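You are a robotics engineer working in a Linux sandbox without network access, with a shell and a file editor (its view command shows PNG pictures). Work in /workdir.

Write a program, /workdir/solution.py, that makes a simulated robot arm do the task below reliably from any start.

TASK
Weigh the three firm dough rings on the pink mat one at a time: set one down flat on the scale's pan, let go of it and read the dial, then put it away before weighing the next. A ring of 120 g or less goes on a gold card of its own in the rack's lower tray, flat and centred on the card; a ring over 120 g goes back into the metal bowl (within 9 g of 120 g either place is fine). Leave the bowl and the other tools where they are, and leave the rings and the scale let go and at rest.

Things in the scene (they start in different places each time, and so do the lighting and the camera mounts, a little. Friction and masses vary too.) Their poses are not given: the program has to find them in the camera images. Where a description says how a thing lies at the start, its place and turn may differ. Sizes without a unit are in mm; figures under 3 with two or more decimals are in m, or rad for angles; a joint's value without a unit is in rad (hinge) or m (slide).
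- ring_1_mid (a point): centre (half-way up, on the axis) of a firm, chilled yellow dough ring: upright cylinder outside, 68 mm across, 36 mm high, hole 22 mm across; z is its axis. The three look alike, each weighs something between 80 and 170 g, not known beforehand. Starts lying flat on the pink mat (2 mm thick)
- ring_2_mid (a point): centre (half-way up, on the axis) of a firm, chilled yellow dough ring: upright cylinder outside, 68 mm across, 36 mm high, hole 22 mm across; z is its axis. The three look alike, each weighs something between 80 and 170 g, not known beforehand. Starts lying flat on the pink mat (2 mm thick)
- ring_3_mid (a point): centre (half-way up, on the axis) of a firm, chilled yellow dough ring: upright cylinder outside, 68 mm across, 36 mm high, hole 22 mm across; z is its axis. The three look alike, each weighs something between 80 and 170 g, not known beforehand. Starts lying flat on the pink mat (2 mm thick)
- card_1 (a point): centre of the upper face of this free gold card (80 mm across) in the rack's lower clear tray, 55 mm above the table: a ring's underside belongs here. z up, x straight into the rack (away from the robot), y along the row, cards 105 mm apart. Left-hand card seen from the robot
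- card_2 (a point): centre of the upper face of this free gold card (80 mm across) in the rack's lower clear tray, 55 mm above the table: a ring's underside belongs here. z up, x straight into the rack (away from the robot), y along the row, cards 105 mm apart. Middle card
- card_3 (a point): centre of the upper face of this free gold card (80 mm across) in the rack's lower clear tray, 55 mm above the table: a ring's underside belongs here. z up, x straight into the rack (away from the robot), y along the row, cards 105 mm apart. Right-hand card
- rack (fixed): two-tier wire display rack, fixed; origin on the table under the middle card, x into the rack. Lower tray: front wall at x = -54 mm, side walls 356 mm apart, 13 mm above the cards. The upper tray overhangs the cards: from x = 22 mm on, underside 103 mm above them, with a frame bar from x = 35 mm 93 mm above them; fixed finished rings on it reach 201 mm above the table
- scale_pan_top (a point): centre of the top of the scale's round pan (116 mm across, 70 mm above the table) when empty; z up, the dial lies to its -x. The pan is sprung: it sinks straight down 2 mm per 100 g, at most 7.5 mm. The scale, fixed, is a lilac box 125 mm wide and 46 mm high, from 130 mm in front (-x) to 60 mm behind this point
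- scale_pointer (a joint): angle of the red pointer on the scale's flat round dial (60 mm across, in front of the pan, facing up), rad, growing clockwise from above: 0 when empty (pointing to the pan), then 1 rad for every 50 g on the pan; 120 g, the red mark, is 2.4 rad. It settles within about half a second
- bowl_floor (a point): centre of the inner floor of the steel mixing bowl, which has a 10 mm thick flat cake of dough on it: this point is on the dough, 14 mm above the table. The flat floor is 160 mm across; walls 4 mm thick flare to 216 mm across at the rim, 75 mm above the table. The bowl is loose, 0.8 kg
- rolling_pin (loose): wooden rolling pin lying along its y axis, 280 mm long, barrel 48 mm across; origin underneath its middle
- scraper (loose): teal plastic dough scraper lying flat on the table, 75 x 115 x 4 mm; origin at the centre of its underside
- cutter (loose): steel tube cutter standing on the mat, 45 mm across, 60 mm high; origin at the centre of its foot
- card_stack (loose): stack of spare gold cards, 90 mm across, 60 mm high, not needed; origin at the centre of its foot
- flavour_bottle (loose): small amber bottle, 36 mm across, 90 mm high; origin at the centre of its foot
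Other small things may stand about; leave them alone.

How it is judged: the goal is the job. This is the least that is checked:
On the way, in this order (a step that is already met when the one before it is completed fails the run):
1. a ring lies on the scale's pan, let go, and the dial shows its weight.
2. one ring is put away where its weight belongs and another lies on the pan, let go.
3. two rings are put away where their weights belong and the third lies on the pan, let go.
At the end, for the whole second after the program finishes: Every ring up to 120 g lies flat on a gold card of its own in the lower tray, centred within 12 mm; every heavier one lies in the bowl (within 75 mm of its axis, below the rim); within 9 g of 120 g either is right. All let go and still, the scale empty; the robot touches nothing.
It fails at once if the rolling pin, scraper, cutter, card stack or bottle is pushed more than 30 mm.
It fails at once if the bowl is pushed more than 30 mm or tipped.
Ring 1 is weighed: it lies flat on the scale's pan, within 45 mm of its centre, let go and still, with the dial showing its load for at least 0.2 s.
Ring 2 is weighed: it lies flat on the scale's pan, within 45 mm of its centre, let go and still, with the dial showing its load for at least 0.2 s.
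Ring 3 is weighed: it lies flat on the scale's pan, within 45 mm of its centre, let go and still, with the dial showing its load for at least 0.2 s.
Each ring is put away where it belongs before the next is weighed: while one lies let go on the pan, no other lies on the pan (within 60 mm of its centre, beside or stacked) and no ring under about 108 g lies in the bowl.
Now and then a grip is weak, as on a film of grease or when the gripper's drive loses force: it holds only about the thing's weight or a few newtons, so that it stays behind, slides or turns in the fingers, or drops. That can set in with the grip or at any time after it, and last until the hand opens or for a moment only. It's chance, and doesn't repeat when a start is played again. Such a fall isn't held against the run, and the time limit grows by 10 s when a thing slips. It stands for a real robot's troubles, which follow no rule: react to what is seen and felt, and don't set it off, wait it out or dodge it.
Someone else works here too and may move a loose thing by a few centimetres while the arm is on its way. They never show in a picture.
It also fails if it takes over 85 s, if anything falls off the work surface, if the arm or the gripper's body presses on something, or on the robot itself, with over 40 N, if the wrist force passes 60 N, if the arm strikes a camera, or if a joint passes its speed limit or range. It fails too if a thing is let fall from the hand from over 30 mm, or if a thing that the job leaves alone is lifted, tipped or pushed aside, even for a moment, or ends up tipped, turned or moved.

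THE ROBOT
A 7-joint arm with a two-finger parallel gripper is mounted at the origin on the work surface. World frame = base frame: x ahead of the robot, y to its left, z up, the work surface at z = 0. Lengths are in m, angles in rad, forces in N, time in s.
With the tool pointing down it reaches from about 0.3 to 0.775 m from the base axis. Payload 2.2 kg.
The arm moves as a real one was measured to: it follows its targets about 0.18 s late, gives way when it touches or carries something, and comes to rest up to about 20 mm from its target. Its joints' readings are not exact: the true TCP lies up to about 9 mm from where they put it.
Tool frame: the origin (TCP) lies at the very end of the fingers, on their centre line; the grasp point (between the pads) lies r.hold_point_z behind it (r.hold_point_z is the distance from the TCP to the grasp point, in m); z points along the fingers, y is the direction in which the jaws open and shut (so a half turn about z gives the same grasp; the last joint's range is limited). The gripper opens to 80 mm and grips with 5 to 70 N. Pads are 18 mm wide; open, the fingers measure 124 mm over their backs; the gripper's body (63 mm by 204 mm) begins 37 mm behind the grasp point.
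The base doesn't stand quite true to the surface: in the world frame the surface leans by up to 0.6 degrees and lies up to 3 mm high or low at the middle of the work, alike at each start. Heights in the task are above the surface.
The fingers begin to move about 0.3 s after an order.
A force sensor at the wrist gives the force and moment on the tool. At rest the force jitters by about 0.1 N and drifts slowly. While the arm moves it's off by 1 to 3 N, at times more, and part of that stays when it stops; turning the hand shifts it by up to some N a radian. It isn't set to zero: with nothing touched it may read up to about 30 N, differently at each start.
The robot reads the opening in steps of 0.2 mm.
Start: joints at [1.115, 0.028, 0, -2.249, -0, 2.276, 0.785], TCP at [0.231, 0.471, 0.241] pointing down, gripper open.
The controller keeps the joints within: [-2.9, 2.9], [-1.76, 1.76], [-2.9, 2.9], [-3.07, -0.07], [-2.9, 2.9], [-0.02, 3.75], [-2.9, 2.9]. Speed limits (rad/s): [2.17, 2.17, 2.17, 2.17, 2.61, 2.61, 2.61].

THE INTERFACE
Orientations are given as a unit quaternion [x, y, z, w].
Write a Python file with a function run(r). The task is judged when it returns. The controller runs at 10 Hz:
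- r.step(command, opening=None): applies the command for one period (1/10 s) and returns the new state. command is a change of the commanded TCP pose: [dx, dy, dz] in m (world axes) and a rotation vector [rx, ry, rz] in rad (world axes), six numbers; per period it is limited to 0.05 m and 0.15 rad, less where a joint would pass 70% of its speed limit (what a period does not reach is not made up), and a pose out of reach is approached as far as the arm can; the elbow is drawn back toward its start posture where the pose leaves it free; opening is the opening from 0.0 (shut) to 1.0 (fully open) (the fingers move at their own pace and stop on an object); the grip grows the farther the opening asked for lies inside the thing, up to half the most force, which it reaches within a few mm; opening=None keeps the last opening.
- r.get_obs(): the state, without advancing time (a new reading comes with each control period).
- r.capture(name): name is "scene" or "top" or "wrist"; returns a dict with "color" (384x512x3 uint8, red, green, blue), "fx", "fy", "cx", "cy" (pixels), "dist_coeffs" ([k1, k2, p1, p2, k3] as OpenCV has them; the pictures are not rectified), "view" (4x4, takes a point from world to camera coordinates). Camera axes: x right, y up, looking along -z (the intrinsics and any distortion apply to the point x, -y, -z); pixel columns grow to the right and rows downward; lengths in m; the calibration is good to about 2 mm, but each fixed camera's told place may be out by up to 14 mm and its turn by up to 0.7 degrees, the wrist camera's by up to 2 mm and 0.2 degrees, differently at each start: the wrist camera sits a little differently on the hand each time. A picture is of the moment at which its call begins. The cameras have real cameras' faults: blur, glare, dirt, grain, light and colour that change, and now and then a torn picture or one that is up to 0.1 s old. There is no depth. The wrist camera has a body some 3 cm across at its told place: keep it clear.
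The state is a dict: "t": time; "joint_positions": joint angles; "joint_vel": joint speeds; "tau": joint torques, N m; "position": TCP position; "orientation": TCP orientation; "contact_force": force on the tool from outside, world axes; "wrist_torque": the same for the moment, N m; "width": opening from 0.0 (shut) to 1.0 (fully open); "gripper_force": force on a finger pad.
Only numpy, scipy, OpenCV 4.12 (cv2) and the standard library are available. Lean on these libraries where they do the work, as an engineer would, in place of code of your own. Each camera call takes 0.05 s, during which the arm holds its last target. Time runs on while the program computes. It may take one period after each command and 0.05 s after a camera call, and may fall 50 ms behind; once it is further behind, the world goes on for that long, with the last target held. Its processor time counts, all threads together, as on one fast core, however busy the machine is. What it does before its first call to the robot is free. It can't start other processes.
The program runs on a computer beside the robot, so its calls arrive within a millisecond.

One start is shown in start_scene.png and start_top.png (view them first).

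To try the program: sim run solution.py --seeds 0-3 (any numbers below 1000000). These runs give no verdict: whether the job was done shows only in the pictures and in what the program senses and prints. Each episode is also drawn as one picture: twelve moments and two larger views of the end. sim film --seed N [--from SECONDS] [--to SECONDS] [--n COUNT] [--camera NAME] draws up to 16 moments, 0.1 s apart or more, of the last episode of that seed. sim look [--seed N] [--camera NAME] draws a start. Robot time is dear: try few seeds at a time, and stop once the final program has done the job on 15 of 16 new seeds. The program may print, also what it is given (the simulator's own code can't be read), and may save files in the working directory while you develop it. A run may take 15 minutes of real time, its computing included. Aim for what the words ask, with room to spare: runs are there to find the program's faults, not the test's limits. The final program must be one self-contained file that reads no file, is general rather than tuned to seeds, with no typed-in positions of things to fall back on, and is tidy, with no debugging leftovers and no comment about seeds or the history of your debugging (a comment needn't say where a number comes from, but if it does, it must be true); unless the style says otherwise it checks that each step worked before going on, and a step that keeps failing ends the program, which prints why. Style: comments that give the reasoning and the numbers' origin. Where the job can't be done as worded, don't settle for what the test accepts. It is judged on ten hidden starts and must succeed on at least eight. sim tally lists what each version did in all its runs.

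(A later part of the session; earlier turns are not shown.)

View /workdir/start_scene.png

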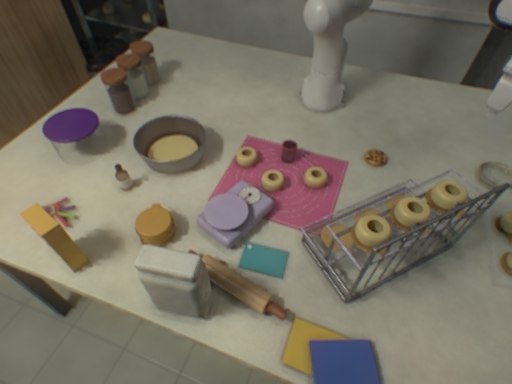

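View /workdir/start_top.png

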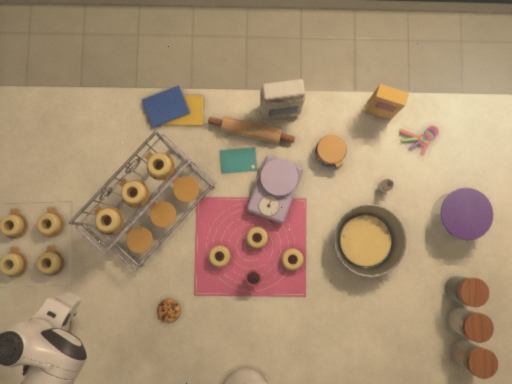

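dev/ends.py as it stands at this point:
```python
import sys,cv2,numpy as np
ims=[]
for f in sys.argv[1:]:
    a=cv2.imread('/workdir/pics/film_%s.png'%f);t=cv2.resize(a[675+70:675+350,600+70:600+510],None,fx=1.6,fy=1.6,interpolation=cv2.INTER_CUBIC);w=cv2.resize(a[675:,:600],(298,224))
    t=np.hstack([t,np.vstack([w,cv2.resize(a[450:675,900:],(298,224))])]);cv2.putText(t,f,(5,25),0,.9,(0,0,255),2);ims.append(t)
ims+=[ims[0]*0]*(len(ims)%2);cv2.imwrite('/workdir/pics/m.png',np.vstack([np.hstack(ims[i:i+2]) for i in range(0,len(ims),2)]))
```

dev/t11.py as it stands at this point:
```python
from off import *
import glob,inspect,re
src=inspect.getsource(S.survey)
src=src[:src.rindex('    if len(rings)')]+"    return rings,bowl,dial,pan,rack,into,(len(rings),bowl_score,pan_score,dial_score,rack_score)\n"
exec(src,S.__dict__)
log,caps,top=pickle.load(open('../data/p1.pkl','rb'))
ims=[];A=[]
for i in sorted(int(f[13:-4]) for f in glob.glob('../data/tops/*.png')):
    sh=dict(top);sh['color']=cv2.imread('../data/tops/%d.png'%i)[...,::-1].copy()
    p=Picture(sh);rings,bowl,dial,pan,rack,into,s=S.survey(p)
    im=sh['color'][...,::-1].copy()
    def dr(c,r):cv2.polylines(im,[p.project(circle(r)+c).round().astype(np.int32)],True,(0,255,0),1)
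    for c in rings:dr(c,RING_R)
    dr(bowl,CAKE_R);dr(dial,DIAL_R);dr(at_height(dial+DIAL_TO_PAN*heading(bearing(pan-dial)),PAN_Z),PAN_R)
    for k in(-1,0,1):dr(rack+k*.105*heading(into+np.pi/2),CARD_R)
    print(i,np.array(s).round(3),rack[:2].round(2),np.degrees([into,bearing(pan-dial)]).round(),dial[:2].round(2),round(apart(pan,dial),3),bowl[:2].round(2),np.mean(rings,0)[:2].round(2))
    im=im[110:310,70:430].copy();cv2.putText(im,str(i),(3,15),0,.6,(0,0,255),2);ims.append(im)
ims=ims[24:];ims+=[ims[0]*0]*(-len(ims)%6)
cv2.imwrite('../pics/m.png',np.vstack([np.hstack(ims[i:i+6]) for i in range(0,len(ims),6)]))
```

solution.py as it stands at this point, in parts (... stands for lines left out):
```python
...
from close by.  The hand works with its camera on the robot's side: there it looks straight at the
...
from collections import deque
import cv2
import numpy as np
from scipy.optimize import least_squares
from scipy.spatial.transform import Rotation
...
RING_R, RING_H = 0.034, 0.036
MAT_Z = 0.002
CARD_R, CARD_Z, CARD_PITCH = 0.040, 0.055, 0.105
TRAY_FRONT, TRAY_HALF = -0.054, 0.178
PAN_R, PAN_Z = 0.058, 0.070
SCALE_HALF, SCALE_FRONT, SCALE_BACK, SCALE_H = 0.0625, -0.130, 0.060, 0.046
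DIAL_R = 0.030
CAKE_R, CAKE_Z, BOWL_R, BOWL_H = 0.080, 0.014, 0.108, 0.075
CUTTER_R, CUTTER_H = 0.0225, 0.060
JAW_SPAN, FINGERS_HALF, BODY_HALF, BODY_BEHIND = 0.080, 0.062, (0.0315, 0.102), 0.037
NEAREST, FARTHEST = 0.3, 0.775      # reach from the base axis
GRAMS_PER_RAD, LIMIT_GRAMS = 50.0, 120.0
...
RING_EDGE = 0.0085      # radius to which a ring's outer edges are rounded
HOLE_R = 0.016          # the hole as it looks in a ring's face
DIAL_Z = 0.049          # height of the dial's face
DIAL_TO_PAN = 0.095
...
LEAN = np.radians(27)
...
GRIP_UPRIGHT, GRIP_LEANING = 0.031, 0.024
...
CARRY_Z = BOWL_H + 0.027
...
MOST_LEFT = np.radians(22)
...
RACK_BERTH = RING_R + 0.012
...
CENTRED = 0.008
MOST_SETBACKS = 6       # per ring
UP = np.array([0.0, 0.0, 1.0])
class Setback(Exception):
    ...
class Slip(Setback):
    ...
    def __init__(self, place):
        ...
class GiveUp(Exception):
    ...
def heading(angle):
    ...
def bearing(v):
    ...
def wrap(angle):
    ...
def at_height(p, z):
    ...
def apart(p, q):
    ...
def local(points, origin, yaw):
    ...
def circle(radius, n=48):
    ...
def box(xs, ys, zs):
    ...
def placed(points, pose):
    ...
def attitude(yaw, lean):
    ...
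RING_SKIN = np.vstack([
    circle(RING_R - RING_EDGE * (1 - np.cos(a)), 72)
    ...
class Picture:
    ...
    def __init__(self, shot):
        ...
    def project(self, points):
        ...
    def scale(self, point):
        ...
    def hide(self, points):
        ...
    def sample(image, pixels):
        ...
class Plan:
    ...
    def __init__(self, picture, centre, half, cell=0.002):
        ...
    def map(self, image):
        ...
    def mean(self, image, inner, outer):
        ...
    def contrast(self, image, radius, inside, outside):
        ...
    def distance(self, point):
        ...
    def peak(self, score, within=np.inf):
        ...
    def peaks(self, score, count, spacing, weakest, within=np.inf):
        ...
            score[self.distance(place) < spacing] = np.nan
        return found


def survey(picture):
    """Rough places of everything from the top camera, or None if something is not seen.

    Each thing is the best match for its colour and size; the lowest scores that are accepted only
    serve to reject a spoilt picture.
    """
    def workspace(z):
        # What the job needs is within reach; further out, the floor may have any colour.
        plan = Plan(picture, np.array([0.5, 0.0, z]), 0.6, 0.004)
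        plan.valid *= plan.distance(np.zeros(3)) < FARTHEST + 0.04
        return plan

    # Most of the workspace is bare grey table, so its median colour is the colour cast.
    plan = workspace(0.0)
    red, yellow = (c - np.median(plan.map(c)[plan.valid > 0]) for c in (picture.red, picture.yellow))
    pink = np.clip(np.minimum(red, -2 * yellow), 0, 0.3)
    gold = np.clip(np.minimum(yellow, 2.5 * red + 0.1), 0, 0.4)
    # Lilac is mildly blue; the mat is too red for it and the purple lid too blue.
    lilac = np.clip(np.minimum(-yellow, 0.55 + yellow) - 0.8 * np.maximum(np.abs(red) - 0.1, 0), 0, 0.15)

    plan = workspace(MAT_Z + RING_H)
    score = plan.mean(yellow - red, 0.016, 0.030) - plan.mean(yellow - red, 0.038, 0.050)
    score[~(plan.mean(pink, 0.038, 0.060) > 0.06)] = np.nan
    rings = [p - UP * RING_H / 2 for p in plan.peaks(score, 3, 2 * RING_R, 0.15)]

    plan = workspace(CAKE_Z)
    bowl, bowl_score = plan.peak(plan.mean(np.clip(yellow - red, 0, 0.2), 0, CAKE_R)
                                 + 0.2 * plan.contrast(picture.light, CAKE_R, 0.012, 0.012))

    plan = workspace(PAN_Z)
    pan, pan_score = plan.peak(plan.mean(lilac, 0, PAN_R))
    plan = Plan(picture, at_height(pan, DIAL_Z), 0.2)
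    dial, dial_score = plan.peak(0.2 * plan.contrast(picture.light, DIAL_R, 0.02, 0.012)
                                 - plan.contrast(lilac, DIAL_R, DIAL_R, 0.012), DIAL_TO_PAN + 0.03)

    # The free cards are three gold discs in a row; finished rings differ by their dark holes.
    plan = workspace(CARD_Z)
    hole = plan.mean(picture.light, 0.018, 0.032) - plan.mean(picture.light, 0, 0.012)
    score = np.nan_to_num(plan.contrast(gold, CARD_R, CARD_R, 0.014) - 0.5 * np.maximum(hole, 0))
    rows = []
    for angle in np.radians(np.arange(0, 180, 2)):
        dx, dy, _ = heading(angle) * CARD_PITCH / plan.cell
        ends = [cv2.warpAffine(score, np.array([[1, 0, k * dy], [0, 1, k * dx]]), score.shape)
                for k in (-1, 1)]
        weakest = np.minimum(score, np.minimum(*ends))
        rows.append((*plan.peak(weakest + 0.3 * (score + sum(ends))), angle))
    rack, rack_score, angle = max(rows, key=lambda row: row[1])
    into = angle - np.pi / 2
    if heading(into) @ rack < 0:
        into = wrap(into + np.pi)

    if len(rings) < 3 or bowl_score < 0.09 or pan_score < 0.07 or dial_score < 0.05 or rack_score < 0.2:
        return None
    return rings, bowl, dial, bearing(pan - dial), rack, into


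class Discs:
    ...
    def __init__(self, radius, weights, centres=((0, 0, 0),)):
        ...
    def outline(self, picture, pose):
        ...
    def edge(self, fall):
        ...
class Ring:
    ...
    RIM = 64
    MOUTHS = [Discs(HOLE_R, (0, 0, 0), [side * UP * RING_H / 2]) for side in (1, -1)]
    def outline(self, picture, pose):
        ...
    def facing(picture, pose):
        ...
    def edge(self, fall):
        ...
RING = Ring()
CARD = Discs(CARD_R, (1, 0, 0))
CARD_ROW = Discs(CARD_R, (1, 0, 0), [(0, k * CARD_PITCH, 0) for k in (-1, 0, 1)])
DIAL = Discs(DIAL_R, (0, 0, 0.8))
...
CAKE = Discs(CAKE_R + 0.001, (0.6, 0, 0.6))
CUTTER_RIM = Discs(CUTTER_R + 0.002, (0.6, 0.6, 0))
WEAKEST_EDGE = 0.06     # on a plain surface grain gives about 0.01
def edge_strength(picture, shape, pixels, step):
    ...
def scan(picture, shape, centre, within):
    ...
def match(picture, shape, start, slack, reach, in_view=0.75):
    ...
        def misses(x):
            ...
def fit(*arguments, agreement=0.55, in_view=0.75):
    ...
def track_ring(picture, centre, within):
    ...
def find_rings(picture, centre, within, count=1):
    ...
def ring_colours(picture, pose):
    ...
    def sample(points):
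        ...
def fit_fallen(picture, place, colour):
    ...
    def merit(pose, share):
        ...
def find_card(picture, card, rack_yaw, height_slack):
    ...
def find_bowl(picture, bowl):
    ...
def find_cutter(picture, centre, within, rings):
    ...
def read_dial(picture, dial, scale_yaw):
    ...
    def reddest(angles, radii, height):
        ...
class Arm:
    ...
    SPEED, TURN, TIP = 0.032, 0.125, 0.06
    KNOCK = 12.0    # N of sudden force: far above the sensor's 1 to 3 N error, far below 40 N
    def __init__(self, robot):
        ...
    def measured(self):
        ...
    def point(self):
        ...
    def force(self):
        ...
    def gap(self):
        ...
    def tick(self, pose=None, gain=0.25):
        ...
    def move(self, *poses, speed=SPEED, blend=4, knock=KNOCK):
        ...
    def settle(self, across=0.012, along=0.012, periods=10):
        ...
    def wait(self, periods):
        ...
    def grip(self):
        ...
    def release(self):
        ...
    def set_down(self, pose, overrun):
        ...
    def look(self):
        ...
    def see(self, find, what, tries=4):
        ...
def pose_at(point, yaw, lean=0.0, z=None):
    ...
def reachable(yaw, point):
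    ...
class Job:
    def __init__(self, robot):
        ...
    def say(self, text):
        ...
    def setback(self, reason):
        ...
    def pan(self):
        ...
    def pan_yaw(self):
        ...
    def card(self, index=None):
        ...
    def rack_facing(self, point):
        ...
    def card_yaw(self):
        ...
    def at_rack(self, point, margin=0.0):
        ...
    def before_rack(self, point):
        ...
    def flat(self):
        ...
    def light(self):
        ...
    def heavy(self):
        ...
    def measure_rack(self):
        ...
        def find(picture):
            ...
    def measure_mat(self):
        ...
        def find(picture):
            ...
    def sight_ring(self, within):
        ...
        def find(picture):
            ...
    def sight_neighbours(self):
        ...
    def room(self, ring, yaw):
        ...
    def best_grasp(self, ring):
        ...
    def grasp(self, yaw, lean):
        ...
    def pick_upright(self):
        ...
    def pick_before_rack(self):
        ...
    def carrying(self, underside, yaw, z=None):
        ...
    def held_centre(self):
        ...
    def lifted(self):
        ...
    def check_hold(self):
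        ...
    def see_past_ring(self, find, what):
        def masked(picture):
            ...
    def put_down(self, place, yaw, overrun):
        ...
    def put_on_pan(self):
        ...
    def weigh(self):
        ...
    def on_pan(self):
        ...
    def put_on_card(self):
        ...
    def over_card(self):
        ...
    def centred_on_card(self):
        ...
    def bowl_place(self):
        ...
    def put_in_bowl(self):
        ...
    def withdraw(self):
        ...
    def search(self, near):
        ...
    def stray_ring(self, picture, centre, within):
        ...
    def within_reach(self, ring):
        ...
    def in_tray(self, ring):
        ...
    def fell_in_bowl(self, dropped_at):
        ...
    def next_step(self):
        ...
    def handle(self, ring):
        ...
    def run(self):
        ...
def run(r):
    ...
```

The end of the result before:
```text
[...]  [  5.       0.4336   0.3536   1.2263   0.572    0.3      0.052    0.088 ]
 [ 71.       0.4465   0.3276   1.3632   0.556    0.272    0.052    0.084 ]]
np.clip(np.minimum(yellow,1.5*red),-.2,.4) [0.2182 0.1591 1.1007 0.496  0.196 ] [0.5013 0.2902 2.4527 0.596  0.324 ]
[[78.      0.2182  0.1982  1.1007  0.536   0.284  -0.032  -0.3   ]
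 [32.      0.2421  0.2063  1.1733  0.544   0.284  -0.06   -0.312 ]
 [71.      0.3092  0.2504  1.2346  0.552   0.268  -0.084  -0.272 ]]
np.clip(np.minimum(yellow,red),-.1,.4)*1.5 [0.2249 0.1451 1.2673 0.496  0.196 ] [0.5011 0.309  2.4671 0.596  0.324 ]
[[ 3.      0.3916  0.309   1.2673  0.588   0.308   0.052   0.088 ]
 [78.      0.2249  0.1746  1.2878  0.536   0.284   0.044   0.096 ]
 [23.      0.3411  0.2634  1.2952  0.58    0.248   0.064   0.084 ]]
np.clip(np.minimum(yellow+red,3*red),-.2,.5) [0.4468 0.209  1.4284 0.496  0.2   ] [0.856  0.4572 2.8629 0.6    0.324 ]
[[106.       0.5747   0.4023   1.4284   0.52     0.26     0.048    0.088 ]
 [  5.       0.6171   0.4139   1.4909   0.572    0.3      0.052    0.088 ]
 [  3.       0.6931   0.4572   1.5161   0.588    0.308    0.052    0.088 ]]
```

```bash
cd /workdir && python3 - <<'E'
s=open('solution.py').read()
def rep(a,b):
    global s
    assert s.count(a)==1,a
    s=s.replace(a,b)
rep("gold = np.clip(np.minimum(yellow, 2.5 * red + 0.1), 0, 0.4)","gold = np.clip(np.minimum(yellow + red, 3 * red), -0.2, 0.5)")
rep("dial_score < 0.05","dial_score < 0.025")
rep('''    Each thing is the best match for its colour and size; the lowest scores that are accepted only
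    serve to reject a spoilt picture.
''','''    Each thing is the best match for its colour and size.  To reject a spoilt picture, bowl, pan,
    dial and cards must score at least about half of the least that they did in sample pictures.
''')
open('solution.py','w').write(s)
E
for i in $(seq 200 239); do f=$(sim look --seed $i --camera top | sed 's/picture: //'); mv $f data/tops/$i.png; done
cd dev; sed -i 's/ims=ims\[24:\]/ims=ims[79:]/' t11.py; python3 t11.py > /tmp/o; python3 - <<'E'
import re,numpy as np
A=np.array([[float(x) for x in re.findall(r'-?\d+\.?\d*',l)] for l in open('/tmp/o')])
np.set_printoptions(precision=3,suppress=True,linewidth=200)
print(len(A),A.min(0));print(A.max(0))
for k in (2,3,4,5):print(A[np.argsort(A[:,k])[:5]][:,[0,k]].T)
E
```

View /workdir/pics/m.png

```text
121 [  1.      3.      0.198   0.117   0.054   0.425   0.5     0.19   46.    -24.      0.53   -0.21    0.085   0.39   -0.44    0.41   -0.07 ]
[239.      3.      0.354   0.15    0.176   0.856   0.6     0.32   62.      6.      0.62   -0.05    0.094   0.55   -0.3     0.5     0.03 ]
[[ 23.    238.    211.     22.     64.   ]
 [  0.198   0.226   0.233   0.241   0.244]]
[[239.     11.     76.     72.    236.   ]
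 [  0.117   0.14    0.144   0.147   0.148]]
[[ 39.    225.    239.     51.     11.   ]
 [  0.054   0.07    0.09    0.105   0.112]]
[[218.    238.     32.     72.     78.   ]
 [  0.425   0.454   0.456   0.479   0.508]]
```

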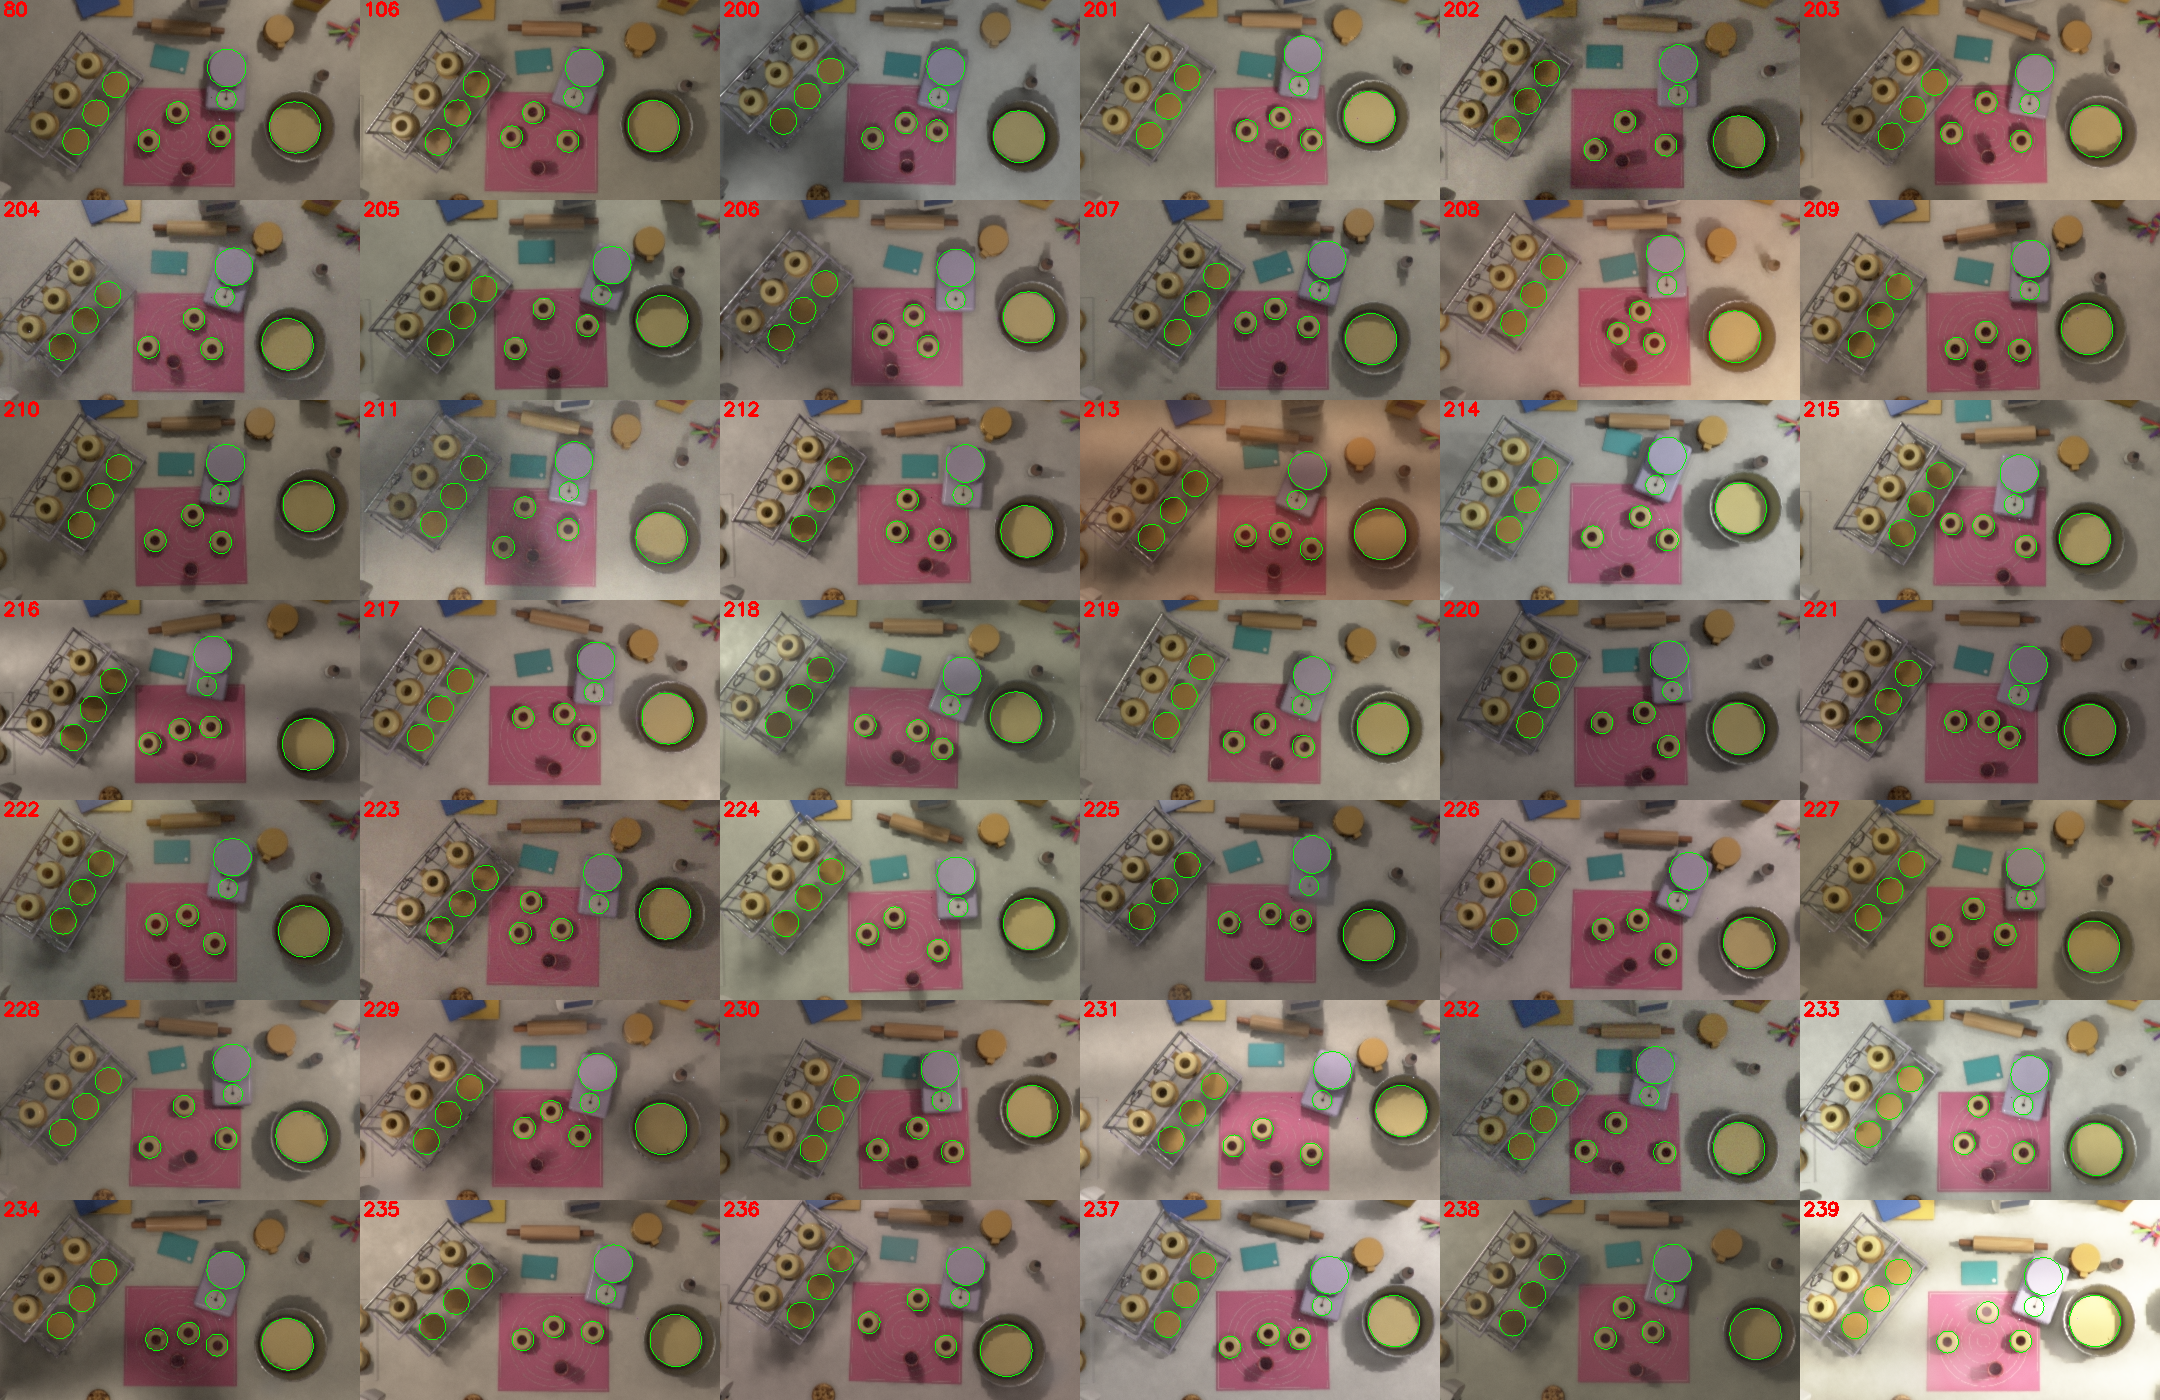

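```bash
cd /workdir && sed -i 's/pan_score < 0.07/pan_score < 0.06/' solution.py && cat > dev/fin.sh <<'E'
cd /workdir; sim run solution.py --seeds $1 > /tmp/run.txt; grep -v drawn /tmp/run.txt; python3 dev/ends.py $(grep -oE 'film_[0-9]+_[0-9]+' /tmp/run.txt | sed 's/film_//')
E
bash dev/fin.sh 110-115
```

View /workdir/pics/m.png

```text
seed 110: ran (62.68 s, 0.23 s of it while the program computed)
  peaks (forces smoothed over 0.04 s; joint_speed as a share of its limit): {'wrist_N': 6.19, 'joint_speed': 0.61}
  printed:
     13.6 s  the ring weighs 111 g
     23.4 s  the ring lies 3 mm from its card's centre
     33.4 s  the ring weighs 163 g
     41.0 s  the ring is in the bowl
     50.2 s  the ring weighs 100 g
     60.2 s  the ring lies 3 mm from its card's centre
     61.4 s  all three rings are weighed and put away
seed 111: ran (66.89 s, 0.19 s of it while the program computed)
  peaks (forces smoothed over 0.04 s; joint_speed as a share of its limit): {'wrist_N': 7.5, 'joint_speed': 0.63}
  printed:
     13.6 s  the ring weighs 157 g
     21.4 s  the ring is in the bowl
     26.6 s  the ring slipped from the fingers
     28.5 s  the ring is found again, tilted by 0 degrees
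     37.6 s  the ring weighs 92 g
     47.2 s  the ring lies 3 mm from its card's centre
     56.8 s  the ring weighs 132 g
     64.8 s  the ring is in the bowl
     65.6 s  all three rings are weighed and put away
seed 112: ran (60.81 s, 0.21 s of it while the program computed)
  peaks (forces smoothed over 0.04 s; joint_speed as a share of its limit): {'wrist_N': 7.84, 'joint_speed': 0.61}
  printed:
     13.8 s  the ring weighs 106 g
     23.8 s  the ring lies 2 mm from its card's centre
     34.1 s  the ring weighs 151 g
     41.6 s  the ring is in the bowl
     51.0 s  the ring weighs 166 g
     58.7 s  the ring is in the bowl
     59.5 s  all three rings are weighed and put away
seed 113: ran (64.22 s, 0.57 s of it while the program computed)
  peaks (forces smoothed over 0.04 s; joint_speed as a share of its limit): {'wrist_N': 6.73, 'joint_speed': 0.62}
  printed:
     13.3 s  the ring weighs 132 g
     21.1 s  the ring is in the bowl
     29.8 s  the ring weighs 151 g
     38.1 s  the ring is in the bowl
     48.1 s  the ring weighs 134 g
     51.6 s  the ring slipped from the fingers
     53.3 s  the ring is found again, tilted by 0 degrees
     62.2 s  the ring is in the bowl
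     62.9 s  all three rings are weighed and put away
seed 114: ran (69.44 s, 0.29 s of it while the program computed)
  peaks (forces smoothed over 0.04 s; joint_speed as a share of its limit): {'wrist_N': 7.11, 'joint_speed': 0.6}
  printed:
      9.4 s  the ring slipped from the fingers
     11.3 s  the ring is found again, tilted by 0 degrees
     20.3 s  the ring weighs 118 g
     30.0 s  the ring lies 1 mm from its card's centre
     40.0 s  the ring weighs 93 g
     50.0 s  the ring lies 1 mm from its card's centre
     60.3 s  the ring weighs 126 g
     67.7 s  the ring is in the bowl
     68.1 s  all three rings are weighed and put away
seed 115: ran (63.78 s, 0.23 s of it while the program computed)
  peaks (forces smoothed over 0.04 s; joint_speed as a share of its limit): {'wrist_N': 5.82, 'joint_speed': 0.59}
  printed:
     13.6 s  the ring weighs 143 g
     21.2 s  the ring is in the bowl
     31.2 s  the ring weighs 111 g
     41.0 s  the ring lies 2 mm from its card's centre
     50.9 s  the ring weighs 119 g
     61.3 s  the ring lies 2 mm from its card's centre
     62.5 s  all three rings are weighed and put away
6 run
```

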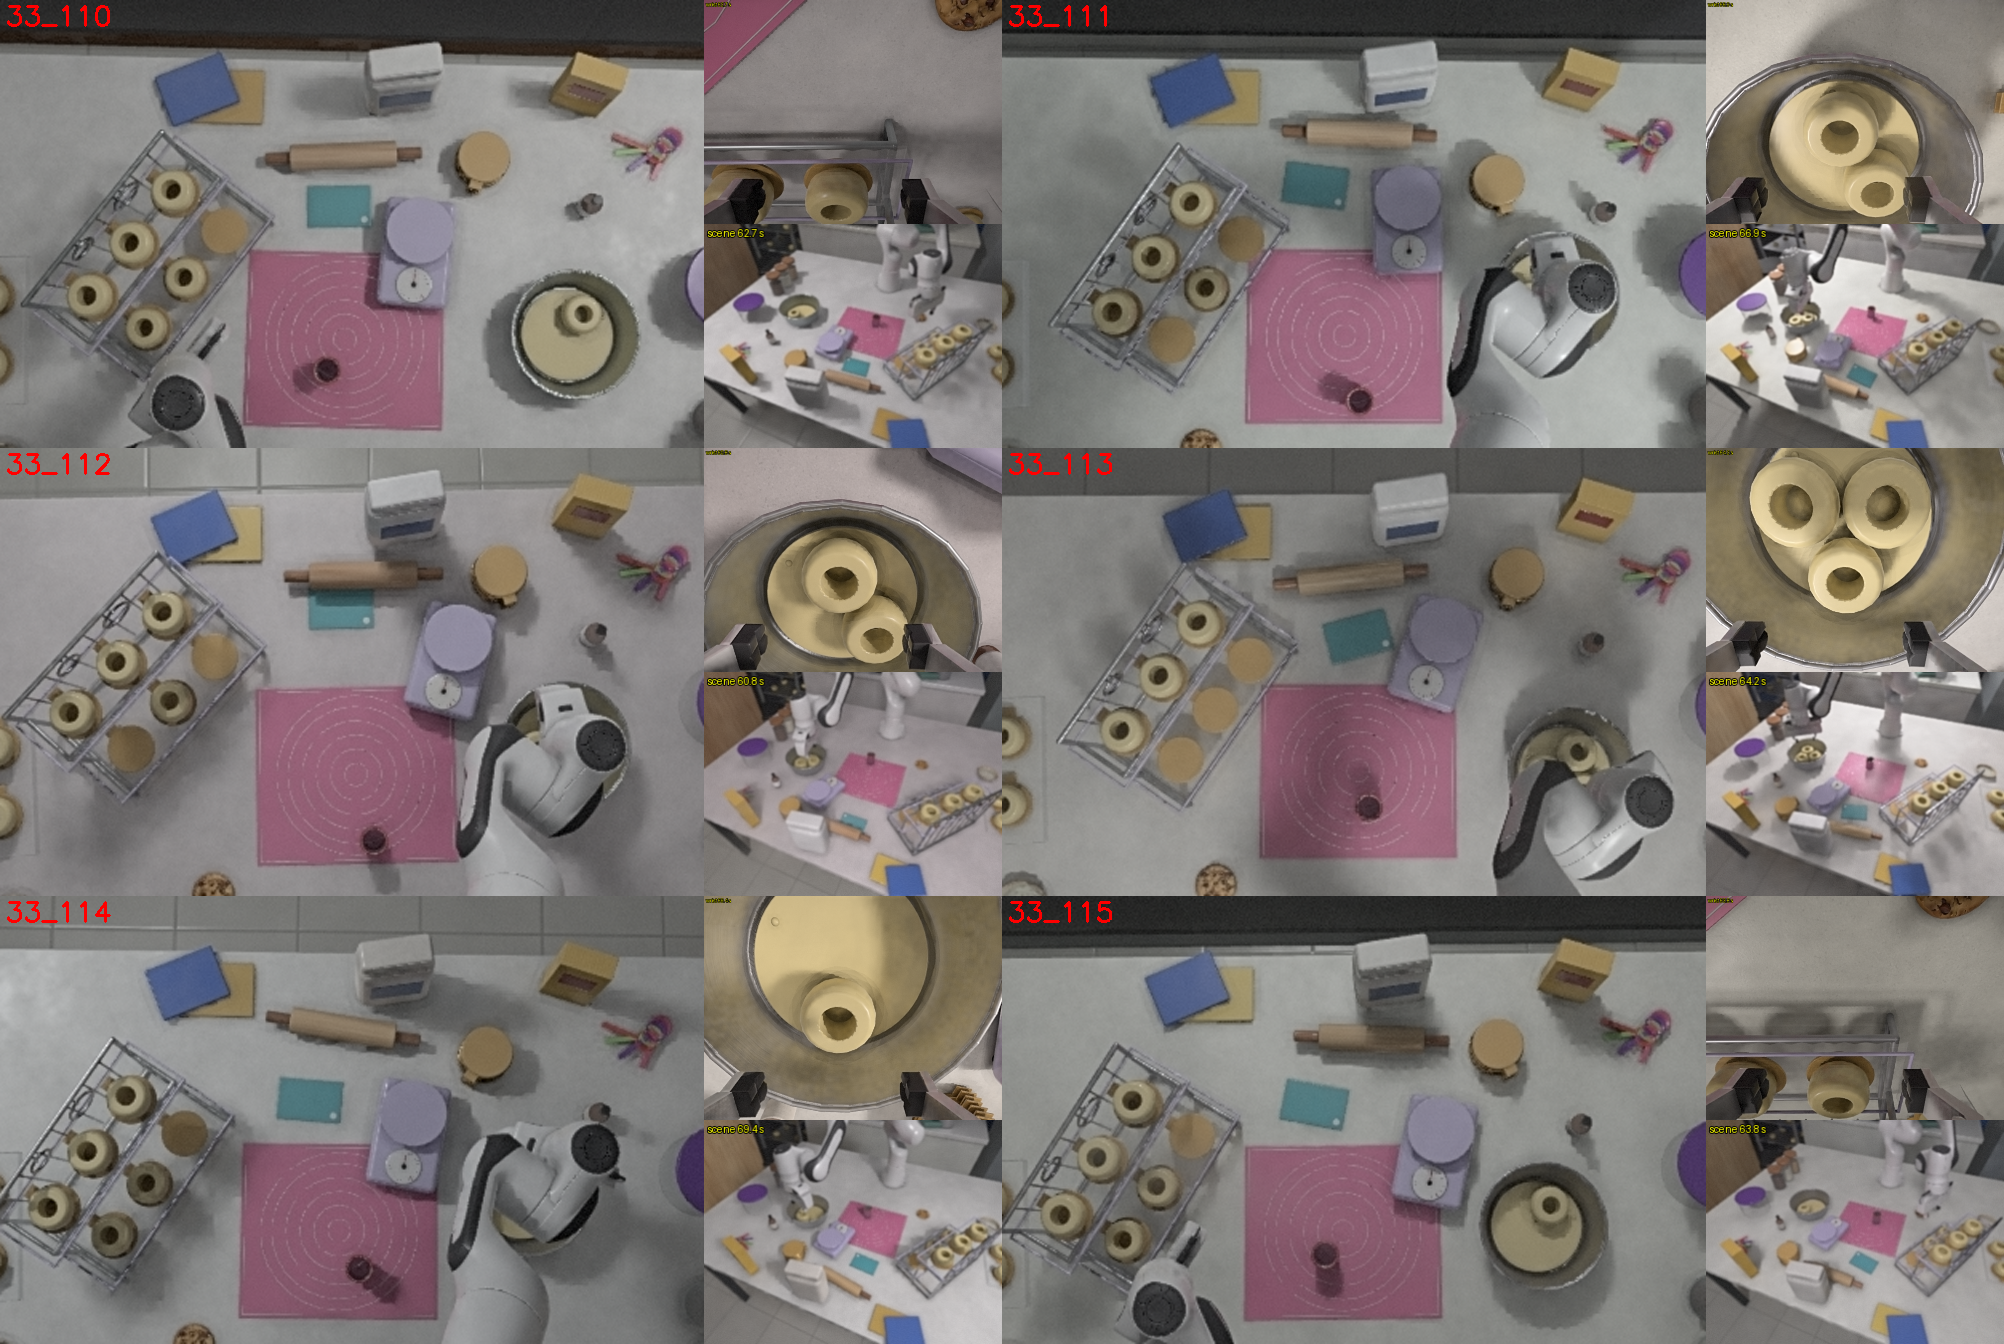

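```bash
cd /workdir && bash dev/fin.sh 116-120
```

View /workdir/pics/m.png

```text
seed 116: ran (60.33 s, 0.23 s of it while the program computed)
  peaks (forces smoothed over 0.04 s; joint_speed as a share of its limit): {'wrist_N': 6.77, 'joint_speed': 0.6}
  printed:
     13.7 s  the ring weighs 121 g
     21.4 s  the ring is in the bowl
     31.0 s  the ring weighs 163 g
     38.9 s  the ring is in the bowl
     47.9 s  the ring weighs 85 g
     57.8 s  the ring lies 2 mm from its card's centre
     59.0 s  all three rings are weighed and put away
seed 117: ran (71.7 s, 0.35 s of it while the program computed)
  peaks (forces smoothed over 0.04 s; joint_speed as a share of its limit): {'wrist_N': 7.2, 'joint_speed': 0.61}; upsets: ['ring_1 was moved 29 mm at 4.2 s']
  printed:
     14.3 s  the ring weighs 154 g
     21.9 s  the ring is in the bowl
     27.3 s  the ring slipped from the fingers
     29.2 s  the ring is found again, tilted by 0 degrees
     38.8 s  the ring weighs 143 g
     42.3 s  the ring slipped from the fingers
     43.9 s  the ring is found again, tilted by 0 degrees
     51.9 s  the ring is in the bowl
     61.1 s  the ring weighs 153 g
     69.7 s  the ring is in the bowl
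     70.4 s  all three rings are weighed and put away
seed 118: ran (63.52 s, 0.27 s of it while the program computed)
  peaks (forces smoothed over 0.04 s; joint_speed as a share of its limit): {'wrist_N': 7.86, 'joint_speed': 0.63}; upsets: ['ring_1 was moved 15 mm at 5.1 s']
  printed:
     13.7 s  the ring weighs 85 g
     23.8 s  the ring lies 2 mm from its card's centre
     33.5 s  the ring weighs 115 g
     43.7 s  the ring lies 1 mm from its card's centre
     53.7 s  the ring weighs 131 g
     61.5 s  the ring is in the bowl
     62.2 s  all three rings are weighed and put away
seed 119: ran (63.93 s, 0.28 s of it while the program computed)
  peaks (forces smoothed over 0.04 s; joint_speed as a share of its limit): {'wrist_N': 5.29, 'joint_speed': 0.6}; upsets: ['ring_1 was moved 27 mm at 5.4 s']
  printed:
     13.5 s  the ring weighs 127 g
     21.3 s  the ring is in the bowl
     31.6 s  the ring weighs 110 g
     41.4 s  the ring lies 0 mm from its card's centre
     51.7 s  the ring weighs 97 g
     61.4 s  the ring lies 1 mm from its card's centre
     62.6 s  all three rings are weighed and put away
seed 120: ran (59.1 s, 0.25 s of it while the program computed)
  peaks (forces smoothed over 0.04 s; joint_speed as a share of its limit): {'wrist_N': 9.3, 'joint_speed': 0.62}
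  printed:
     13.7 s  the ring weighs 161 g
     21.5 s  the ring is in the bowl
     30.9 s  the ring weighs 133 g
     38.7 s  the ring is in the bowl
     48.4 s  the ring weighs 153 g
     57.0 s  the ring is in the bowl
     57.8 s  all three rings are weighed and put away
5 run
```

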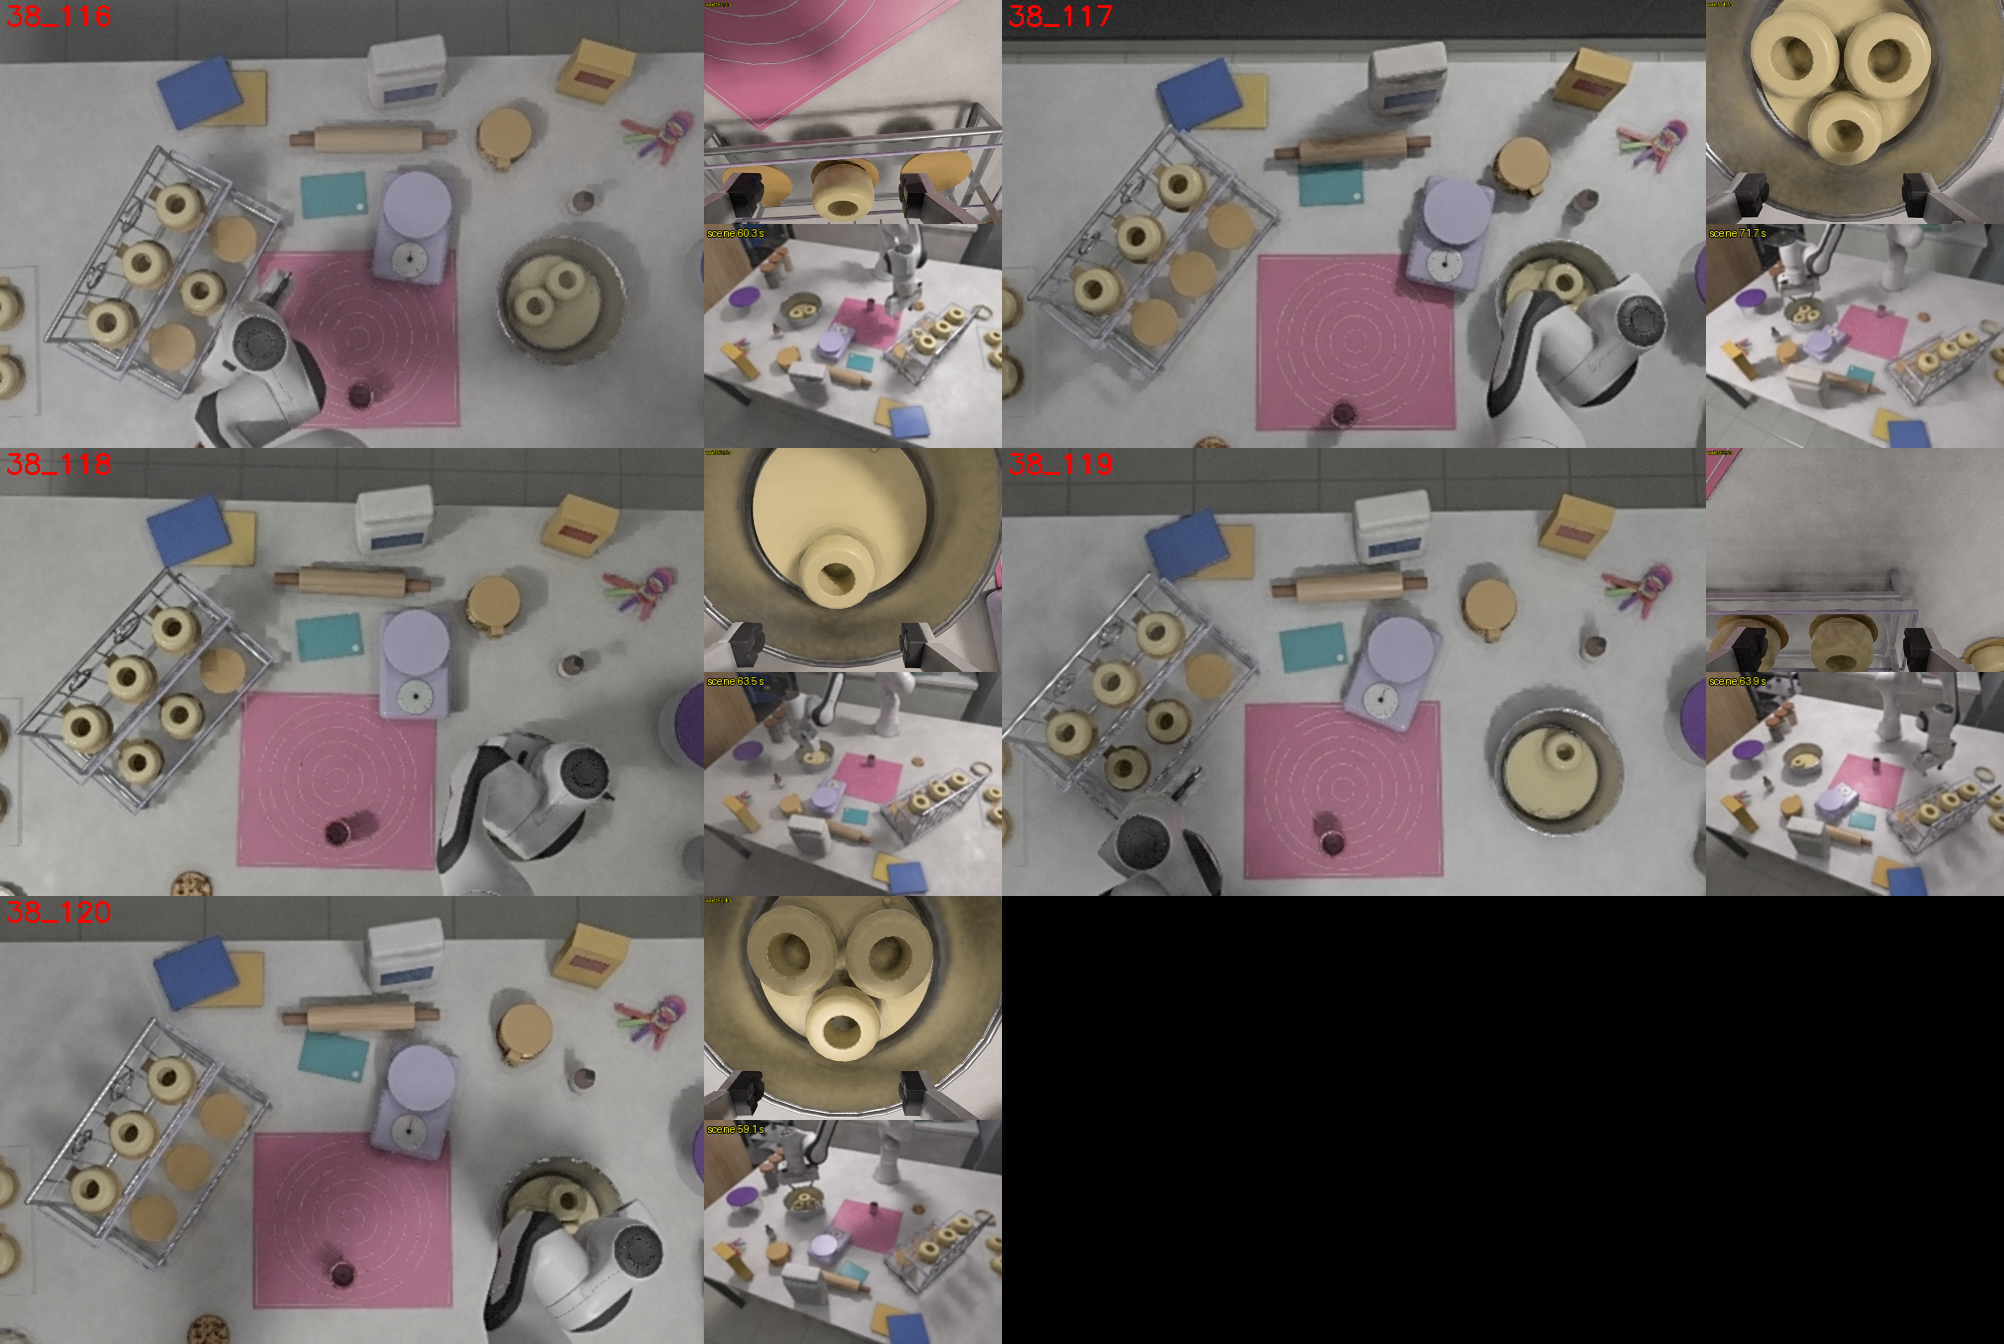

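```bash
cd /workdir && bash dev/fin.sh 121-125; sim tally | tail -3
```

View /workdir/pics/m.png

```text
seed 121: ran (59.93 s, 0.23 s of it while the program computed)
  peaks (forces smoothed over 0.04 s; joint_speed as a share of its limit): {'wrist_N': 6.72, 'joint_speed': 0.6}; upsets: ['ring_1 was moved 15 mm at 5.4 s']
  printed:
     13.6 s  the ring weighs 167 g
     21.1 s  the ring is in the bowl
     30.4 s  the ring weighs 148 g
     38.1 s  the ring is in the bowl
     47.7 s  the ring weighs 97 g
     57.4 s  the ring lies 1 mm from its card's centre
     58.6 s  all three rings are weighed and put away
seed 122: ran (64.18 s, 0.23 s of it while the program computed)
  peaks (forces smoothed over 0.04 s; joint_speed as a share of its limit): {'wrist_N': 4.17, 'joint_speed': 0.61}; upsets: ['ring_1 was moved 25 mm at 5.3 s']
  printed:
     14.5 s  the ring weighs 104 g
     24.3 s  the ring lies 1 mm from its card's centre
     34.5 s  the ring weighs 97 g
     44.6 s  the ring lies 1 mm from its card's centre
     55.0 s  the ring weighs 121 g
     62.5 s  the ring is in the bowl
     62.9 s  all three rings are weighed and put away
seed 123: ran (62.53 s, 0.28 s of it while the program computed)
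  peaks (forces smoothed over 0.04 s; joint_speed as a share of its limit): {'wrist_N': 6.88, 'joint_speed': 0.59}; upsets: ['ring_1 was moved 18 mm at 4.1 s']
  printed:
     13.6 s  the ring weighs 111 g
     23.7 s  the ring lies 2 mm from its card's centre
     33.7 s  the ring weighs 149 g
     41.1 s  the ring is in the bowl
     50.0 s  the ring weighs 99 g
     60.0 s  the ring lies 1 mm from its card's centre
     61.2 s  all three rings are weighed and put away
seed 124: ran (62.38 s, 0.23 s of it while the program computed)
  peaks (forces smoothed over 0.04 s; joint_speed as a share of its limit): {'wrist_N': 6.75, 'joint_speed': 0.67}
  printed:
     13.5 s  the ring weighs 103 g
     23.2 s  the ring lies 3 mm from its card's centre
     33.2 s  the ring weighs 141 g
     41.0 s  the ring is in the bowl
     49.8 s  the ring weighs 99 g
     59.9 s  the ring lies 1 mm from its card's centre
     61.1 s  all three rings are weighed and put away
seed 125: ran (66.9 s, 0.2 s of it while the program computed)
  peaks (forces smoothed over 0.04 s; joint_speed as a share of its limit): {'wrist_N': 5.39, 'joint_speed': 0.59}; upsets: ['ring_1 was moved 32 mm at 5.1 s']
  printed:
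     14.2 s  the ring weighs 92 g
     24.3 s  the ring lies 2 mm from its card's centre
     34.5 s  the ring weighs 120 g
     44.6 s  the ring lies 2 mm from its card's centre
     54.6 s  the ring weighs 110 g
     64.4 s  the ring lies 2 mm from its card's centre
     65.6 s  all three rings are weighed and put away
5 run
version 11, dev/logged.py: 1 runs, on seeds 1; peak wrist force 7 N, highest fall 0 mm, largest shift of a thing to be left alone 0 mm
version 12, solution.py: 10 runs, on seeds 100-109; peak wrist force 8 N, highest fall 0 mm, largest shift of a thing to be left alone 0 mm
version 13, solution.py as it stands: 16 runs, on seeds 110-125; peak wrist force 9 N, highest fall 3 mm, largest shift of a thing to be left alone 0 mm
```

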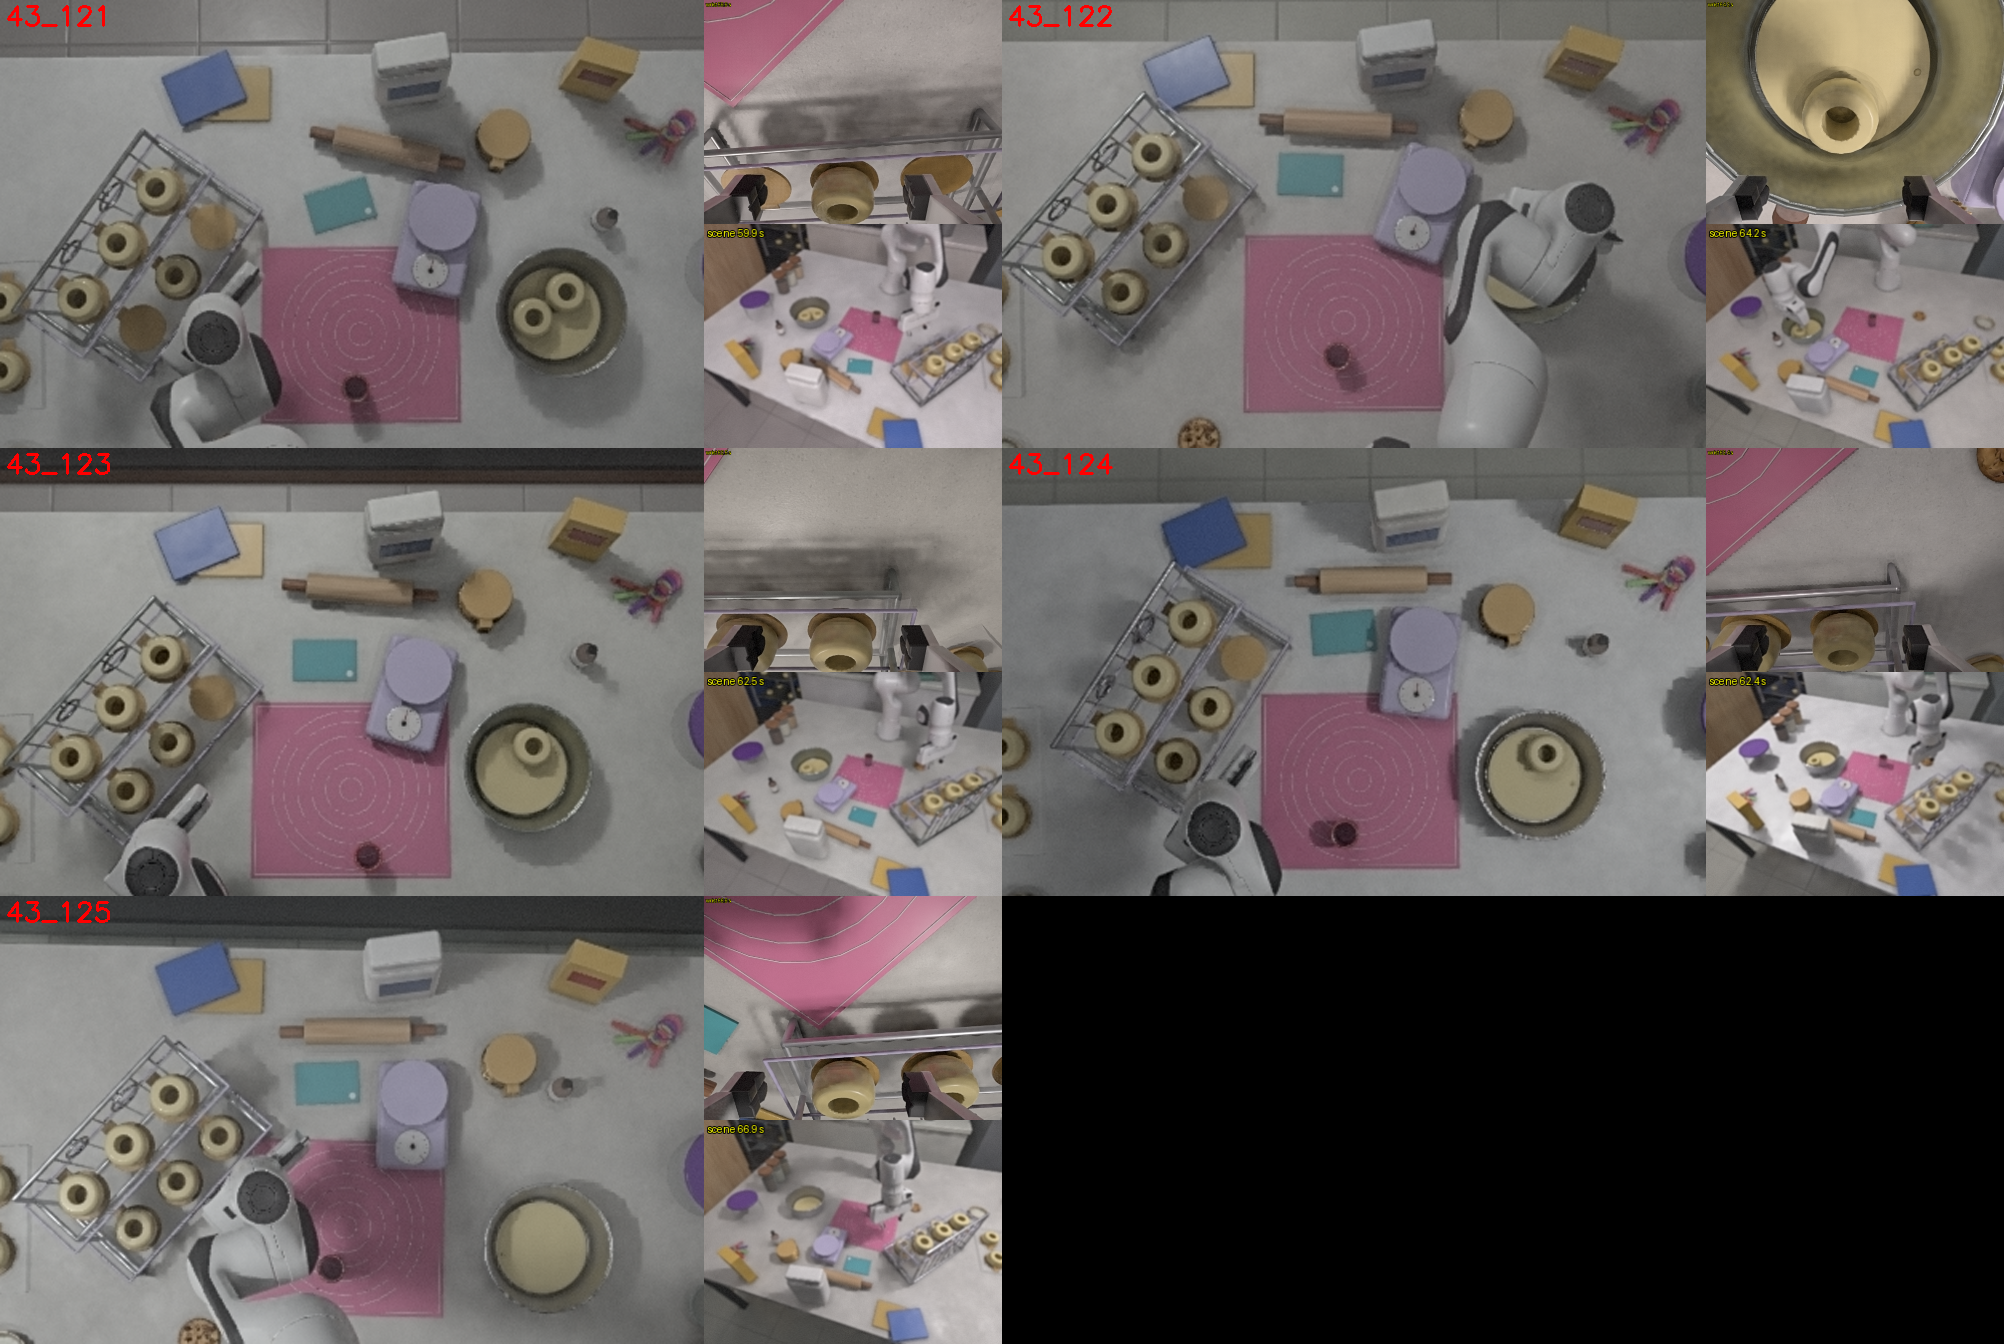

